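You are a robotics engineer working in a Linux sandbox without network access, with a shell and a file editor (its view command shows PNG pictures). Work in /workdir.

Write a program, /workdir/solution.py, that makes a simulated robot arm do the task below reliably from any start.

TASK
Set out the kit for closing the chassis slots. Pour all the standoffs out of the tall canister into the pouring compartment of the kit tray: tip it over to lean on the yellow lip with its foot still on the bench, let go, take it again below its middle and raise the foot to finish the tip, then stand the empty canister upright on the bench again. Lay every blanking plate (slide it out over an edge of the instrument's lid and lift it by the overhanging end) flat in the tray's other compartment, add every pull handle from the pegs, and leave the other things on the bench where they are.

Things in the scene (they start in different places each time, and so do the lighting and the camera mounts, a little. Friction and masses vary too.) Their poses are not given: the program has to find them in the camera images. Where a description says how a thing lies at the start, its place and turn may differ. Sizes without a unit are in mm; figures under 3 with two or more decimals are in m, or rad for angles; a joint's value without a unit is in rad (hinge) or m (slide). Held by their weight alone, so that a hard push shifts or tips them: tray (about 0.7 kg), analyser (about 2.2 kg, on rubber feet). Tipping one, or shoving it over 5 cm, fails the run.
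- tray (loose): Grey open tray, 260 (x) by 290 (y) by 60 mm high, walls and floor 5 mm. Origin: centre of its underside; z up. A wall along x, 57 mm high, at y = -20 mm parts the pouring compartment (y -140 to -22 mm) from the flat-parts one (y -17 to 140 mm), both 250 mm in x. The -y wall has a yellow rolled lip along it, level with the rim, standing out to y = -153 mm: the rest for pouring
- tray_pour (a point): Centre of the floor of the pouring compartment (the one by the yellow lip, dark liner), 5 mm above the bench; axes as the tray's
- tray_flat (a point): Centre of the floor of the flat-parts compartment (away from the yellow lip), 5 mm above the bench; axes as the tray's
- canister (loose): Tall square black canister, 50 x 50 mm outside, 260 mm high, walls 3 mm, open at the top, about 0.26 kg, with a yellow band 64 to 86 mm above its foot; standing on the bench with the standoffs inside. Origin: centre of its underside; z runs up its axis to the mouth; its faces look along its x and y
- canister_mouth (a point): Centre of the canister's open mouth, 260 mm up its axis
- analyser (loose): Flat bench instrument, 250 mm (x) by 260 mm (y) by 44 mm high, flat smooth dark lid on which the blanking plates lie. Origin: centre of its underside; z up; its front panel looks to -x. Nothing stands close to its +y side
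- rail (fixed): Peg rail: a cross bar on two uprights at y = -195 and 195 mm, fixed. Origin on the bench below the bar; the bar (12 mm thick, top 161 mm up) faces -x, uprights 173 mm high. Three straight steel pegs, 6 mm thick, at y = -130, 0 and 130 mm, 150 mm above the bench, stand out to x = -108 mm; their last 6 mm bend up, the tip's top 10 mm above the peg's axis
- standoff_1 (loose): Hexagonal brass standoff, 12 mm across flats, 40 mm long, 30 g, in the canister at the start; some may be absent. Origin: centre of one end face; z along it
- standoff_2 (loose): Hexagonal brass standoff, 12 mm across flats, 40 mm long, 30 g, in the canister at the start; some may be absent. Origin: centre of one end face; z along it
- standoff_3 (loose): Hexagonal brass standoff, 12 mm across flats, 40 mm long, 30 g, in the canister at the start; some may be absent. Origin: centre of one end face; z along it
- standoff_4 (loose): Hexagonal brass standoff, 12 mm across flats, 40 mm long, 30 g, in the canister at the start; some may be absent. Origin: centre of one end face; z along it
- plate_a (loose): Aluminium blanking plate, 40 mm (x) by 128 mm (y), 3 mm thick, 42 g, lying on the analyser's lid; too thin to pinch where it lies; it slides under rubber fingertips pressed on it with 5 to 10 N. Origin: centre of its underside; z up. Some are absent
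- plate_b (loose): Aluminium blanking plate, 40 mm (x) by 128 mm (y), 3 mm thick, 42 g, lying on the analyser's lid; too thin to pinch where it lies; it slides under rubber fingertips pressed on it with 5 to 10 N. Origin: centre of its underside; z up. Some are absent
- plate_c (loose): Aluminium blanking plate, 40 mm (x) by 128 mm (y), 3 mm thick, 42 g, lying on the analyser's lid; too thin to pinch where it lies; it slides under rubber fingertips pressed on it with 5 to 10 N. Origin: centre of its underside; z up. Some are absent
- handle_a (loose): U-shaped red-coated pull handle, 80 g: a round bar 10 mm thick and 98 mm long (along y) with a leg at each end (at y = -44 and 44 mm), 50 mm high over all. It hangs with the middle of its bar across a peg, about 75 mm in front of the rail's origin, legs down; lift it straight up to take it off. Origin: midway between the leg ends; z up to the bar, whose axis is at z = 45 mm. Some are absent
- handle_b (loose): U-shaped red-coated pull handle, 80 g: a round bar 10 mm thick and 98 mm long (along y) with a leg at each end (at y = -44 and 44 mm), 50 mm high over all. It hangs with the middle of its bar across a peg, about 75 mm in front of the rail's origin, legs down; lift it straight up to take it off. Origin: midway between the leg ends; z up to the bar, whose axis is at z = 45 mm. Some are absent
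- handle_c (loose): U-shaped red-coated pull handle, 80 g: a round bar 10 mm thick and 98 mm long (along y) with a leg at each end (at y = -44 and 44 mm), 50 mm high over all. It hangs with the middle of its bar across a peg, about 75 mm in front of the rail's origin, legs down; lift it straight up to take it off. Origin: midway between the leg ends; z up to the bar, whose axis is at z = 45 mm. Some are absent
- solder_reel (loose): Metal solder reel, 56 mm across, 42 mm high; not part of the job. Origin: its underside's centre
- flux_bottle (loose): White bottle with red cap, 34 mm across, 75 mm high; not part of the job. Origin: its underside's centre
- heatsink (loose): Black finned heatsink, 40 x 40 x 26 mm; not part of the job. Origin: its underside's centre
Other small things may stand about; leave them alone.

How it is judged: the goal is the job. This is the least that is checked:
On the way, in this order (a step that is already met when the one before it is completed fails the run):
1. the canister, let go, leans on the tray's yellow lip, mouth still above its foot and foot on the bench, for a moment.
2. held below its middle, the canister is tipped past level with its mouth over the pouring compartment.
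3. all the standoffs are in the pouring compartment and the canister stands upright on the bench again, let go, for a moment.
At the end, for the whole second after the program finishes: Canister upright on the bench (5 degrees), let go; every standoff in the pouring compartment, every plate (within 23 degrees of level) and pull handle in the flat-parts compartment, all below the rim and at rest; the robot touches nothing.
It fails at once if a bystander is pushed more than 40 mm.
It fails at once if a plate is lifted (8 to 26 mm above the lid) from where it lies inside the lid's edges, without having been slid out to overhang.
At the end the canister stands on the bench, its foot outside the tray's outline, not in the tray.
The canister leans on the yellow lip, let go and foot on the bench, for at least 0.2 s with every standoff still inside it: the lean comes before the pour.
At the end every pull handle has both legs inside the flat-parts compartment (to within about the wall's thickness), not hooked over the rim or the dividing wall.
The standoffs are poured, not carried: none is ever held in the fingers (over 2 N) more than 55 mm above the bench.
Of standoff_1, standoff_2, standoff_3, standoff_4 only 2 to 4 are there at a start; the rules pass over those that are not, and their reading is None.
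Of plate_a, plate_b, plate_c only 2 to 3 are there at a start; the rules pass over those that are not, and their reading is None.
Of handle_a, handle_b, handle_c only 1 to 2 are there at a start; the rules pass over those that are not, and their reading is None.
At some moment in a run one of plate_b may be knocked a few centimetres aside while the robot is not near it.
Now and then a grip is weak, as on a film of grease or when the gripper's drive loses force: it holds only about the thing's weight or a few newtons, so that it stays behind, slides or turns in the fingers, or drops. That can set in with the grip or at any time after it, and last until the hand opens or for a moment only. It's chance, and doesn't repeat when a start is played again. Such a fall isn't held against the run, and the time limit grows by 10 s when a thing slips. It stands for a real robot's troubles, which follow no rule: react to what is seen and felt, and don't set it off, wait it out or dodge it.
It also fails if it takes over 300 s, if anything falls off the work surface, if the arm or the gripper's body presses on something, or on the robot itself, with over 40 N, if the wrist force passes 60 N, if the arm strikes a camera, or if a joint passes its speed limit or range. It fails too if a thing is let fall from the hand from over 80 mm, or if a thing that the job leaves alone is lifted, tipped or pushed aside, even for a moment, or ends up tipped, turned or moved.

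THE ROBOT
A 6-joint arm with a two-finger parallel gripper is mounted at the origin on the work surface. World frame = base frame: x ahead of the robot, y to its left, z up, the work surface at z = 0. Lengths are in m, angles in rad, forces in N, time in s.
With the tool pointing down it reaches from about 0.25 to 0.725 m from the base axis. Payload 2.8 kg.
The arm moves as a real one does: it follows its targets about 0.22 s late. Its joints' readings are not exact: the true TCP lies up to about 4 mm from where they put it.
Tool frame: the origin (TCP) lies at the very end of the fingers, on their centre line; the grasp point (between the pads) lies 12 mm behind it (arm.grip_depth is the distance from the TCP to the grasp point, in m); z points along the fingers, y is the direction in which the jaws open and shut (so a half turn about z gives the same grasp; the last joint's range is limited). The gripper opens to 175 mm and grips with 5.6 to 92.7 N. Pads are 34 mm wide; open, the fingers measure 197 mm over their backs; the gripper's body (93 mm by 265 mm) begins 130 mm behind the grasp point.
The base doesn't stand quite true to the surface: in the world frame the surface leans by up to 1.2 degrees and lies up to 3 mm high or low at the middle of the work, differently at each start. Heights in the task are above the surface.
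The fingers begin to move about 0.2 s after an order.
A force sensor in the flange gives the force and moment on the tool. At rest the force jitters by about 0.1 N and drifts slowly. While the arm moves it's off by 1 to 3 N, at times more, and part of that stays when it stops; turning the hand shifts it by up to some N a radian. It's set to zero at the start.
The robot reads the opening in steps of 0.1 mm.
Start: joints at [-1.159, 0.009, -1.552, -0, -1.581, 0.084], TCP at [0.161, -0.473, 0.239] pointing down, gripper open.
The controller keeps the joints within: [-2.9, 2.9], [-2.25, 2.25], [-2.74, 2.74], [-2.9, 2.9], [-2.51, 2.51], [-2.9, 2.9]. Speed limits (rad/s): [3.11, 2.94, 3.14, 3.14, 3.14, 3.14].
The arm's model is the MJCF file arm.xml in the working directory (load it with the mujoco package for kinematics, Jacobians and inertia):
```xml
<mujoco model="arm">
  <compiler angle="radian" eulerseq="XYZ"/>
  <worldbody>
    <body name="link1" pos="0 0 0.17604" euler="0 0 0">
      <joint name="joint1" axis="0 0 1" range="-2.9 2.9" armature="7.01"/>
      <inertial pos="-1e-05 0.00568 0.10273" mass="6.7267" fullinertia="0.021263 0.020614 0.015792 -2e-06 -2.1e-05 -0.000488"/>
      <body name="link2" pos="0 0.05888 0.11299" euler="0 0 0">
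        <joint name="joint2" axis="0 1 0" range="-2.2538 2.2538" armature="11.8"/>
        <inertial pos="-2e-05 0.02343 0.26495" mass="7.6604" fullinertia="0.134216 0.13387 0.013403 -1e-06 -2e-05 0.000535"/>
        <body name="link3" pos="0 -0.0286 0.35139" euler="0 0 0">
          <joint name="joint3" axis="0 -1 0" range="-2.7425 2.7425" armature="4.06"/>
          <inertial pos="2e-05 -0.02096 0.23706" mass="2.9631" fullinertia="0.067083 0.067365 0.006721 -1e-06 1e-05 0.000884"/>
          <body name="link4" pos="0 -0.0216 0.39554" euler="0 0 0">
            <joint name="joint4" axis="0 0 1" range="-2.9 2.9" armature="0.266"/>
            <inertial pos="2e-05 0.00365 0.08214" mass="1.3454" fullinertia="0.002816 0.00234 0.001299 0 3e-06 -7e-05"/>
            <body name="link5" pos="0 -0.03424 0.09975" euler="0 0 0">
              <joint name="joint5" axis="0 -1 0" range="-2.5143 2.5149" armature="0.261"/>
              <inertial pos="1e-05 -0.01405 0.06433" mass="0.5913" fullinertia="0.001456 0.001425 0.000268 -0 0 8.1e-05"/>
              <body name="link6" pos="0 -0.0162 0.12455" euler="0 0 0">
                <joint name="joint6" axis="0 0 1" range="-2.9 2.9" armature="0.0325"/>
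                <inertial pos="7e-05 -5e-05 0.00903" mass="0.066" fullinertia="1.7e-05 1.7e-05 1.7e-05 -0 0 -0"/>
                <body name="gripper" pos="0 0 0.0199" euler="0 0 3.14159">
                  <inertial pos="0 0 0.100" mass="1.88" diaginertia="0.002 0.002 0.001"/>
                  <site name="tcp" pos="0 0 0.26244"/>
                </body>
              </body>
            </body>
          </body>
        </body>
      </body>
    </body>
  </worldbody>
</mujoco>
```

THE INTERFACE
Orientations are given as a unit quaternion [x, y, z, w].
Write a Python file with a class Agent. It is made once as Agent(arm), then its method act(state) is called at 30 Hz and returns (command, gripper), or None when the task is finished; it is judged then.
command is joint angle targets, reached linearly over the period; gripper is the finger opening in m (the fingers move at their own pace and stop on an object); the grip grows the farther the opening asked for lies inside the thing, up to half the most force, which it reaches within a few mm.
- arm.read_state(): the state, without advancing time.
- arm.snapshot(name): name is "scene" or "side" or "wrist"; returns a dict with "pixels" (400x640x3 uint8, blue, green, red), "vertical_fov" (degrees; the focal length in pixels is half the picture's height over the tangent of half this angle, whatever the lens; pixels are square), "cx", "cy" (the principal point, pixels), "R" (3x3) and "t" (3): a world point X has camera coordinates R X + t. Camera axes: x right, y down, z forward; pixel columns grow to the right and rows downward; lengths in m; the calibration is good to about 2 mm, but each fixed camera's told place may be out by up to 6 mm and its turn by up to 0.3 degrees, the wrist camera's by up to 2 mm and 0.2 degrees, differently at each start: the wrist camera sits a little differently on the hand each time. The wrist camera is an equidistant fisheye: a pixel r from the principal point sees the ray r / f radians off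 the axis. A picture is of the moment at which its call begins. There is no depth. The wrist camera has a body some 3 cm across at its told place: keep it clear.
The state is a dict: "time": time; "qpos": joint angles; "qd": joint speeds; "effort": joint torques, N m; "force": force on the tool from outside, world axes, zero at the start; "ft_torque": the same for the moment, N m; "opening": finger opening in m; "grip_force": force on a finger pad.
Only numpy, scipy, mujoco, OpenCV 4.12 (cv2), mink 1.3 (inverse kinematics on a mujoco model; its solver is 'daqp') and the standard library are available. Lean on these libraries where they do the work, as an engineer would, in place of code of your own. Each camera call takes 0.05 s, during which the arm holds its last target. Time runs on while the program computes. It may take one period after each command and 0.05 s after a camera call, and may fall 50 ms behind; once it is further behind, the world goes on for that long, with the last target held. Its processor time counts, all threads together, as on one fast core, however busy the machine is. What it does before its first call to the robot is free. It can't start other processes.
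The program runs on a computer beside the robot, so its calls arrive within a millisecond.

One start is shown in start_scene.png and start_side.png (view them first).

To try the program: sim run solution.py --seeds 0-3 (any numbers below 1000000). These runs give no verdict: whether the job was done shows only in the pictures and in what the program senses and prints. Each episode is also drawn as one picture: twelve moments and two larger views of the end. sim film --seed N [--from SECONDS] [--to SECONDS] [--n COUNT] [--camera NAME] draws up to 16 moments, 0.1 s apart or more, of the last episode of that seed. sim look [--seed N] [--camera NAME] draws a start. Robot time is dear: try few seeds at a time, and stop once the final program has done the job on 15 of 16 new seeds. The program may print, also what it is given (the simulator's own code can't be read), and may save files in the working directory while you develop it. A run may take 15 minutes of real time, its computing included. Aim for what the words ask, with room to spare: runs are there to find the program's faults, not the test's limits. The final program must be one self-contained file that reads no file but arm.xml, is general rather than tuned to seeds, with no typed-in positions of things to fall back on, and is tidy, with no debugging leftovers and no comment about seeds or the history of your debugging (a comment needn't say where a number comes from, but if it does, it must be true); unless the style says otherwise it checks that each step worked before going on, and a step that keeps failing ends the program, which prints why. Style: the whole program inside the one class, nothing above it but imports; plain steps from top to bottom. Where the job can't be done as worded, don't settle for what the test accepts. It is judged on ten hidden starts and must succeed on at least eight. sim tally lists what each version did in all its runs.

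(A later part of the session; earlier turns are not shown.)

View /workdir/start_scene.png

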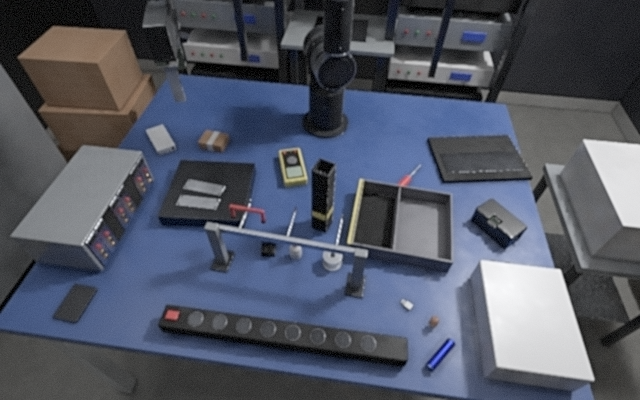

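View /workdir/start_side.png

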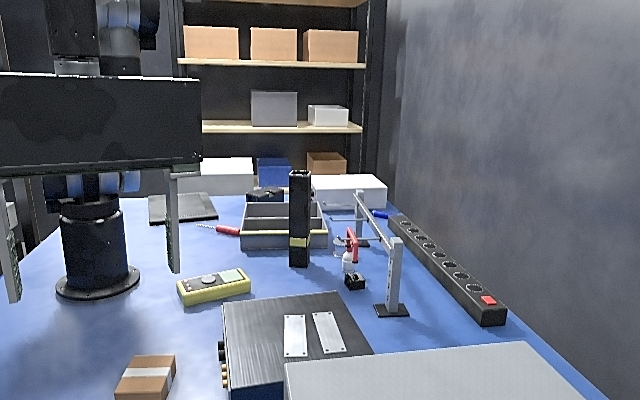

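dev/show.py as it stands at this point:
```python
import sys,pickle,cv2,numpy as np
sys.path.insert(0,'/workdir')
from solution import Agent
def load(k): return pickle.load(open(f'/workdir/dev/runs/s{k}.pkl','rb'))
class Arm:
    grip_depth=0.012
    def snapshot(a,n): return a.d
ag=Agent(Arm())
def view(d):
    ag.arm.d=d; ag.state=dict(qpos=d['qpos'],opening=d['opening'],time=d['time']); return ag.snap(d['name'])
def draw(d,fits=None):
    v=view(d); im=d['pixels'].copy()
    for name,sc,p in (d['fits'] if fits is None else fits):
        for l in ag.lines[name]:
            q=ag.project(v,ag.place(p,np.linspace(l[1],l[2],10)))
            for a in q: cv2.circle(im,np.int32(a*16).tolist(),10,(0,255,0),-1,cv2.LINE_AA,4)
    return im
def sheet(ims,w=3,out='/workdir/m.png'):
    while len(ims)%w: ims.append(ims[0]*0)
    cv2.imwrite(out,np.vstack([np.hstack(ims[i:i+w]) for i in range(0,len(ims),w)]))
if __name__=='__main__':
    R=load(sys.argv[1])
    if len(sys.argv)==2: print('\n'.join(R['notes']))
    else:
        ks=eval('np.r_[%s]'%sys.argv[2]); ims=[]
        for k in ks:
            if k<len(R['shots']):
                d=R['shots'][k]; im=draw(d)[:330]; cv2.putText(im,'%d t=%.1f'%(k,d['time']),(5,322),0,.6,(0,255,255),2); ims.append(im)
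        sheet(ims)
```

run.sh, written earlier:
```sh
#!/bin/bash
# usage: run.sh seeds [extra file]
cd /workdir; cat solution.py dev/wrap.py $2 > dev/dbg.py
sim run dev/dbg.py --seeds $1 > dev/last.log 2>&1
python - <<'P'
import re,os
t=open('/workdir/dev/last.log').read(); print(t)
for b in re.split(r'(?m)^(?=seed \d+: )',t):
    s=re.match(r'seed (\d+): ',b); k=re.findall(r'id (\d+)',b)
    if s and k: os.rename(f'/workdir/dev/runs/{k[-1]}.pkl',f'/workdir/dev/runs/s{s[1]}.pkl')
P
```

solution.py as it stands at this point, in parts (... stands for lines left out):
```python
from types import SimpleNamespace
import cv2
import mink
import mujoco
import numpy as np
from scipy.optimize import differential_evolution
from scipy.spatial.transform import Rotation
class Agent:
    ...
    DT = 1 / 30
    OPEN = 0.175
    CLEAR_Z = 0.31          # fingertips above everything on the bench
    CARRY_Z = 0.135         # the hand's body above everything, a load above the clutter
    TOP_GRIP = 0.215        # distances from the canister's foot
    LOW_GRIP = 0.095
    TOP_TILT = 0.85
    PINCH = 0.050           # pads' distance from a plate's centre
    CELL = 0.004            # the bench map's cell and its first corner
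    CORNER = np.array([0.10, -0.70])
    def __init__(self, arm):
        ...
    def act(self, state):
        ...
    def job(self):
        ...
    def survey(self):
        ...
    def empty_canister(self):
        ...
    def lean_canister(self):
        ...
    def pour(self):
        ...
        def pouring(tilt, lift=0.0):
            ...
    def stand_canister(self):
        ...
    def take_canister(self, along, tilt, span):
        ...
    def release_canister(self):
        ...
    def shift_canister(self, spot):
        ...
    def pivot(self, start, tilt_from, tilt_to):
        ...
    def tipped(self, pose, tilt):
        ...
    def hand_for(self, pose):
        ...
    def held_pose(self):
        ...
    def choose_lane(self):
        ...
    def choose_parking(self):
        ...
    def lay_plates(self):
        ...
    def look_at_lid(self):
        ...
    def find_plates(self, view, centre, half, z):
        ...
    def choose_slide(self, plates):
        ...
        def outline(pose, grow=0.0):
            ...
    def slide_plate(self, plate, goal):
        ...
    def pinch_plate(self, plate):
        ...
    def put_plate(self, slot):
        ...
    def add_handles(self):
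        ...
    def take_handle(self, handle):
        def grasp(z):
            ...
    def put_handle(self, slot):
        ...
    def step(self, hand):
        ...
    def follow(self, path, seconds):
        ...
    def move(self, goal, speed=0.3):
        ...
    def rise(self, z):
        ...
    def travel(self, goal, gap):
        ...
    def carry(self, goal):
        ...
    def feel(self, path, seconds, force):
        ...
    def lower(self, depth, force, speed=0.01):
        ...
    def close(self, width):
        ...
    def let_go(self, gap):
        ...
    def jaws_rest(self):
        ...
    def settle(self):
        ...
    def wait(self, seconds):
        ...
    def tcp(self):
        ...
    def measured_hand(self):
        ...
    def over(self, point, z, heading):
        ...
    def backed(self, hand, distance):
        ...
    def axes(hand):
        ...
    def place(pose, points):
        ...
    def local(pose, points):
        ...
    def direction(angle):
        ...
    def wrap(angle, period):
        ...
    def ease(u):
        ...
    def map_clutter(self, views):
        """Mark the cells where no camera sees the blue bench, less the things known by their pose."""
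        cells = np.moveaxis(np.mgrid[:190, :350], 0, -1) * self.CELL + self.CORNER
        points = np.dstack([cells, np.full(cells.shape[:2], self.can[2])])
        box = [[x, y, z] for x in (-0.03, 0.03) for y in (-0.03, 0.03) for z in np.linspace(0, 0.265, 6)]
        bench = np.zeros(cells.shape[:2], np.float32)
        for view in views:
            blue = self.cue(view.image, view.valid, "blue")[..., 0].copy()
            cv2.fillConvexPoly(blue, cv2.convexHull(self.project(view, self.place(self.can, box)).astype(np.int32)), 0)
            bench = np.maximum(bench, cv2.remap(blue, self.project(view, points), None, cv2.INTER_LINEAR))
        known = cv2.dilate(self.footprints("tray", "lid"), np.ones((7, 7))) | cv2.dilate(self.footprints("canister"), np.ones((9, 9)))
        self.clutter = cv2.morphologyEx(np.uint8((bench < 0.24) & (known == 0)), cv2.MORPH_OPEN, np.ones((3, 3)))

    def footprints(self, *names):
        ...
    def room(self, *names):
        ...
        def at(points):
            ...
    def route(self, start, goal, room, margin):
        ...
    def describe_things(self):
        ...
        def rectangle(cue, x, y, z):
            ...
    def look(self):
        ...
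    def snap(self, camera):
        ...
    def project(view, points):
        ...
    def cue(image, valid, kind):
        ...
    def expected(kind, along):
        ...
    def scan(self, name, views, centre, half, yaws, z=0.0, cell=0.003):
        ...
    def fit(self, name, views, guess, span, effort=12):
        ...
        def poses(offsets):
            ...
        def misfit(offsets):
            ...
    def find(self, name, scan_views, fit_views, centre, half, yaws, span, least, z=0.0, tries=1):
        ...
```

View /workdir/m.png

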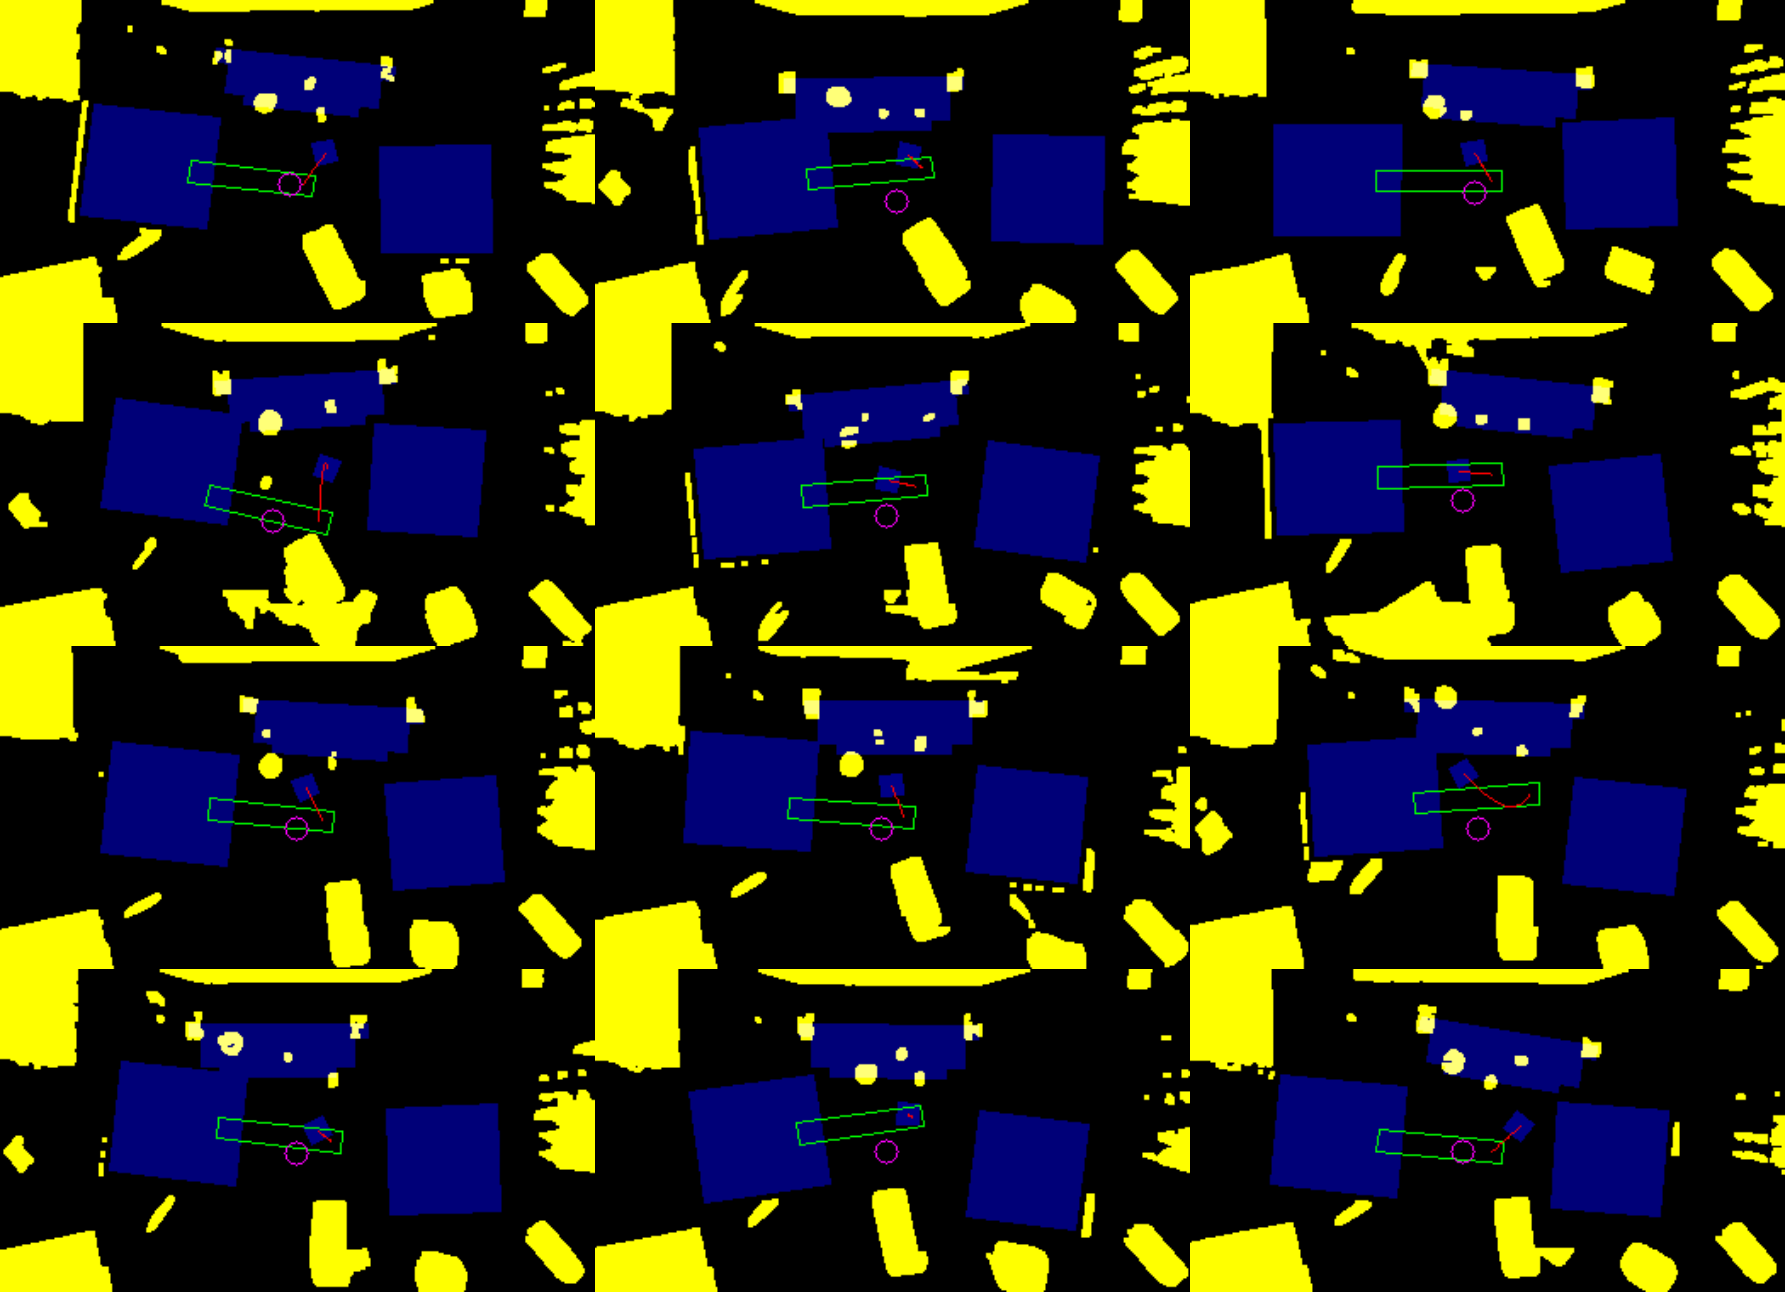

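```bash
cd /workdir; python - <<'E'
s=open('solution.py').read()
s=s.replace('''blue = self.cue(view.image, view.valid, "blue")[..., 0].copy()''','''blue = cv2.erode(self.cue(view.image, view.valid, "blue"), np.ones((3, 3) if view.fisheye else (7, 7)))''')
open('solution.py','w').write(s)
E
time dev/run.sh 5; python dev/show.py 5
```

```text
seed 5: ran (153.51 s, 2.08 s of it while the program computed)
  peaks (forces smoothed over 0.04 s; joint_speed as a share of its limit): {'wrist_N': 29.37, 'joint_speed': 0.73}
  printed:
    id 85098
    id 85098
    The kit is set out.
    id 85098
seed 5 drawn, picture: /workdir/pics/film_14_5.png
1 run

   0.0 > survey
   5.0   fit tray [1, 2, 3] 0.59 [0.4439 0.3074 0.0048 0.0735 0.     0.    ] d [1 1 5 4 0 0]
   5.0   fit rail [1, 2, 3, 0] 0.53 [0.6876 0.0322 0.0032 0.1016 0.     0.    ] d [ 1 -1  3 -3  0  0]
   5.0   fit canister [1, 2, 3] 0.28 [ 0.4889  0.0071  0.0001 -0.1652  0.      0.    ] d [ 1  1  0 -8  0  0]
   5.0   fit canister [1, 2, 3] 0.04 [ 0.2826 -0.0835 -0.0018  0.3955  0.      0.    ] d [  8   3  -2 134   0   0]
   5.0   fit canister [1, 2, 3] 0.12 [ 0.3215 -0.0656 -0.012   0.1578  0.      0.    ] d [  2   0 -12   1   0   0]
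   5.0   fit plate [1, 2, 3] 0.69 [ 0.4353 -0.321   0.0371 -0.2216  0.      0.    ] d [ -2   0  -7 -12   0   0]
   5.0   fit plate [1, 2, 3] 0.65 [ 0.5025 -0.3627  0.036  -0.184   0.      0.    ] d [ -1   0  -8 -10   0   0]
   5.0   fit lid [1, 2] 0.42 [ 0.4403 -0.3416 -0.0069 -0.1415  0.      0.    ] d [-1  0  0 -2  0  0]
   5.0 > lean_canister
   5.0 > take_canister
   9.2   fit canister [4] 0.20 [ 0.4885  0.0081 -0.0007 -0.2354  0.      0.    ] d [  0   1  -1 -70   0   0]
  10.9 < close True hand [0.4905 0.0165 0.2067 1.3354 0.85  ] open 0.0499 grip 46.2
  11.1 > shift_canister
  14.8 < feel True hand [ 0.47   -0.047   0.2057  1.6443  0.85  ] open 0.0499 grip 46.2
  14.8 > pivot
  20.2 < feel True hand [ 0.4548  0.1599  0.0805  1.6443 -0.3933] open 0.0499 grip 46.3
  21.3 > pour
  21.3 > take_canister
  23.3   fit canister [8] 0.28 [ 0.4692 -0.0368  0.0264  0.0664 -1.2871  0.    ] d [  0   2   4  -7 -44   0]
  24.9 < close True hand [ 0.4632  0.0537  0.0415  1.6372 -0.0439] open 0.0499 grip 46.3
  36.3 < feel True hand [ 0.4632  0.0537  0.0415  1.6372 -0.0439] open 0.0499 grip 46.3
  37.4 > stand_canister
  37.4 > take_canister
  39.3   fit canister [11] 0.14 [ 0.4673 -0.0387  0.0218  0.0655 -1.2379  0.    ] d [-2 -2 -5 -1 49  0]
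  41.0 < close True hand [ 0.4543  0.1597  0.0814  1.6363 -0.3879] open 0.0499 grip 46.3
  41.3 > pivot
  45.1 > shift_canister
  48.7 < feel True hand [0.4079 0.0231 0.2069 1.6363 0.85  ] open 0.0499 grip 46.3
  51.6 > look_at_lid
  56.1   fit lid [16] 0.56 [ 0.4377 -0.344  -0.0069 -0.1204  0.      0.    ] d [-3 -2  0 21  0  0]
  56.1   fit plate [16] 0.78 [ 0.5166 -0.3699  0.0371 -0.2687  0.      0.    ] d [1 1 0 9 0 0]
  56.1   fit plate [16] 0.78 [ 0.4757 -0.3322  0.0371 -0.2919  0.      0.    ] d [ -1   0   0 -14   0   0]
  56.1   fit plate [16] 0.78 [ 0.3657 -0.3535  0.0371  0.006   0.      0.    ] d [  0  -1   0 -31   0   0]
  56.1   fit plate [16] 0.42 [ 0.366  -0.3981  0.0371  0.006   0.      0.    ] d [ 0  0  0 22  0  0]
  56.1   fit plate [16] 0.37 [ 0.5057 -0.411   0.0371 -0.2576  0.      0.    ] d [ 2  5  0 20  0  0]
  56.1 < look_at_lid [array([ 0.5166, -0.3699,  0.0371, -0.2687,  0.    ,  0.    ]), array([ 0.4757, -0.3322,  0.0371, -0.2919,  0.    ,  0.    ]), array([ 0.3657, -0.3535,  0.0371,  0.006 ,  0.    ,  0.    ])] hand [ 0.4534 -0.2496  0.2    -1.7123  0.    ] open 0.1750 grip 0.0
  56.1 > slide_plate
  59.4 < feel True hand [ 0.4734 -0.3399  0.0428 -1.8627  0.    ] open 0.0040 grip 5.5
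  64.1 > pinch_plate
  65.1   fit plate [17] 0.74 [ 0.4861 -0.2397  0.0398 -0.2966  0.      0.    ] d [-1 -4  0 -5  0  0]
  67.0 < feel False hand [ 0.5007 -0.1919  0.0328 -1.8674  0.    ] open 0.0539 grip 0.0
  67.7 < close True hand [ 0.5007 -0.1919  0.0328 -1.8674  0.    ] open 0.0393 grip 46.3
  68.8 < pinch_plate [ 0.4861 -0.2397  0.0398 -0.2966  0.      0.    ] hand [ 0.5007 -0.1919  0.135  -1.8674  0.    ] open 0.0393 grip 46.3
  68.8 > put_plate
  74.8 < feel True hand [ 0.3563  0.4087  0.0134 -1.4973  0.    ] open 0.0393 grip 53.5
  76.7 > look_at_lid
  80.3   fit lid [21] 0.62 [ 0.4384 -0.3454 -0.0042 -0.128   0.      0.    ] d [ 1 -1  0 -8  0  0]
  80.3   fit plate [21] 0.79 [ 0.5162 -0.3696  0.0398 -0.2653  0.      0.    ] d [ 0  0  0 20  0  0]
  80.3   fit plate [21] 0.79 [ 0.3662 -0.3533  0.0398  0.0034  0.      0.    ] d [  0   1   0 -26   0   0]
  80.3   fit plate [21] 0.43 [ 0.3665 -0.3973  0.0398 -0.0017  0.      0.    ] d [  0  -1   0 -31   0   0]
  80.3   fit plate [21] 0.37 [ 0.5059 -0.4095  0.0398 -0.2474  0.      0.    ] d [  1   5   0 -15   0   0]
  80.3 < look_at_lid [array([ 0.5162, -0.3696,  0.0398, -0.2653,  0.    ,  0.    ]), array([ 0.3662, -0.3533,  0.0398,  0.0034,  0.    ,  0.    ])] hand [ 0.4488 -0.2516  0.2    -1.6912  0.    ] open 0.1750 grip 0.0
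  80.3 > slide_plate
  83.9 < feel True hand [ 0.5141 -0.3773  0.0425 -1.8361  0.    ] open 0.0040 grip 4.8
  89.6 > pinch_plate
  90.6   fit plate [22] 0.73 [ 0.5315 -0.2492  0.0395 -0.2656  0.      0.    ] d [-1 -4  0  0  0  0]
  92.5 < feel False hand [ 0.5447 -0.2009  0.0325 -1.8364  0.    ] open 0.0539 grip 0.0
  93.2 < close True hand [ 0.5447 -0.2009  0.0325 -1.8364  0.    ] open 0.0392 grip 46.3
  94.3 < pinch_plate [ 0.5315 -0.2492  0.0395 -0.2656  0.      0.    ] hand [ 0.5447 -0.2009  0.135  -1.8364  0.    ] open 0.0392 grip 46.3
  94.3 > put_plate
 100.5 < feel True hand [ 0.4061  0.4124  0.0134 -1.4973  0.    ] open 0.0393 grip 52.7
 102.4 > look_at_lid
 105.9   fit lid [26] 0.65 [ 0.4385 -0.3453 -0.0045 -0.1281  0.      0.    ] d [0 0 0 0 0 0]
 105.9   fit plate [26] 0.79 [ 0.3664 -0.3535  0.0395 -0.0002  0.      0.    ] d [  0   1   0 -29   0   0]
 105.9   fit plate [26] 0.43 [ 0.3659 -0.3974  0.0395 -0.0217  0.      0.    ] d [ -1  -1   0 -51   0   0]
 105.9 < look_at_lid [array([ 0.3664, -0.3535,  0.0395, -0.0002,  0.    ,  0.    ])] hand [ 0.4502 -0.2532  0.2    -1.6988  0.    ] open 0.1750 grip 0.0
 105.9 > slide_plate
 109.5 < feel True hand [ 0.3664 -0.3615  0.0425 -1.571   0.    ] open 0.0040 grip 6.6
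 115.3 > pinch_plate
 116.3   fit plate [27] 0.51 [ 0.3811 -0.2528  0.0395  0.0019  0.      0.    ] d [ -2 -27   0   2   0   0]
 117.8 !! force [-0.3777  3.9281 26.5642]
 118.0 < feel True hand [ 0.381  -0.2028  0.0416 -1.5689  0.    ] open 0.0541 grip 14.5
 118.7 < close True hand [ 0.381  -0.2028  0.0416 -1.5689  0.    ] open 0.0389 grip 50.6
 118.9 !! force [ 1.5935 -0.0436 -3.2963]
 119.8 < pinch_plate [ 0.3811 -0.2528  0.0395  0.0019  0.      0.    ] hand [ 0.381  -0.2028  0.135  -1.5689  0.    ] open 0.0388 grip 46.3
 119.8 > put_plate
 125.6 < feel True hand [ 0.456   0.4161  0.0138 -1.4973  0.    ] open 0.0388 grip 52.3
 127.6 > look_at_lid
 131.1   fit lid [31] 0.62 [ 0.4385 -0.3453 -0.0045 -0.1276  0.      0.    ] d [0 0 0 0 0 0]
 131.1 < look_at_lid [] hand [ 0.4503 -0.2531  0.2    -1.6989  0.    ] open 0.1750 grip 0.0
 133.9   fit handle [32] 0.53 [0.5959 0.1566 0.1162 0.0945 0.     0.    ] d [-4  3  0 -7  0  0]
 133.9   fit handle [32] 0.24 [ 0.6202  0.0097  0.1162 -0.1966  0.      0.    ] d [   7  -15    0 -298    0    0]
 133.9   fit handle [32] 0.00 [ 0.6314 -0.0965  0.1162  0.2658  0.      0.    ] d [  5   8   0 164   0   0]
 133.9 > take_handle
 136.5   fit handle [33] 0.73 [0.593  0.1529 0.1162 0.097  0.     0.    ] d [-3 -4  0  3  0  0]
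 138.6 < feel False hand [ 0.5901  0.1828  0.1472 -1.4738  0.    ] open 0.0400 grip 0.0
 139.3 < close True hand [ 0.5901  0.1828  0.1472 -1.4738  0.    ] open 0.0093 grip 46.3
 140.4 > put_handle
 145.5 < feel True hand [ 0.529   0.4049  0.0434 -1.4973  0.    ] open 0.0093 grip 46.3
 151.2   fit handle [37] 0.01 [0.5699 0.139  0.1162 0.3998 0.     0.    ] d [-30 -15   0 298   0   0]
 151.2   fit handle [37] 0.24 [ 0.6203  0.0096  0.1162 -0.1975  0.      0.    ] d [   7  -15    0 -299    0    0]
 151.2   fit handle [37] 0.00 [ 0.6263 -0.1005  0.1162  0.3867  0.      0.    ] d [  0   4   0 285   0   0]

real	7m55.679s
user	0m0.105s
sys	0m0.028s
```

View /workdir/pics/film_14_5.png

```bash
cd /workdir; python dev/show.py 5 4:16; cp m.png m1.png;  python dev/show.py 5 16:21,27:31,33:37
```

View /workdir/m1.png

View /workdir/m.png

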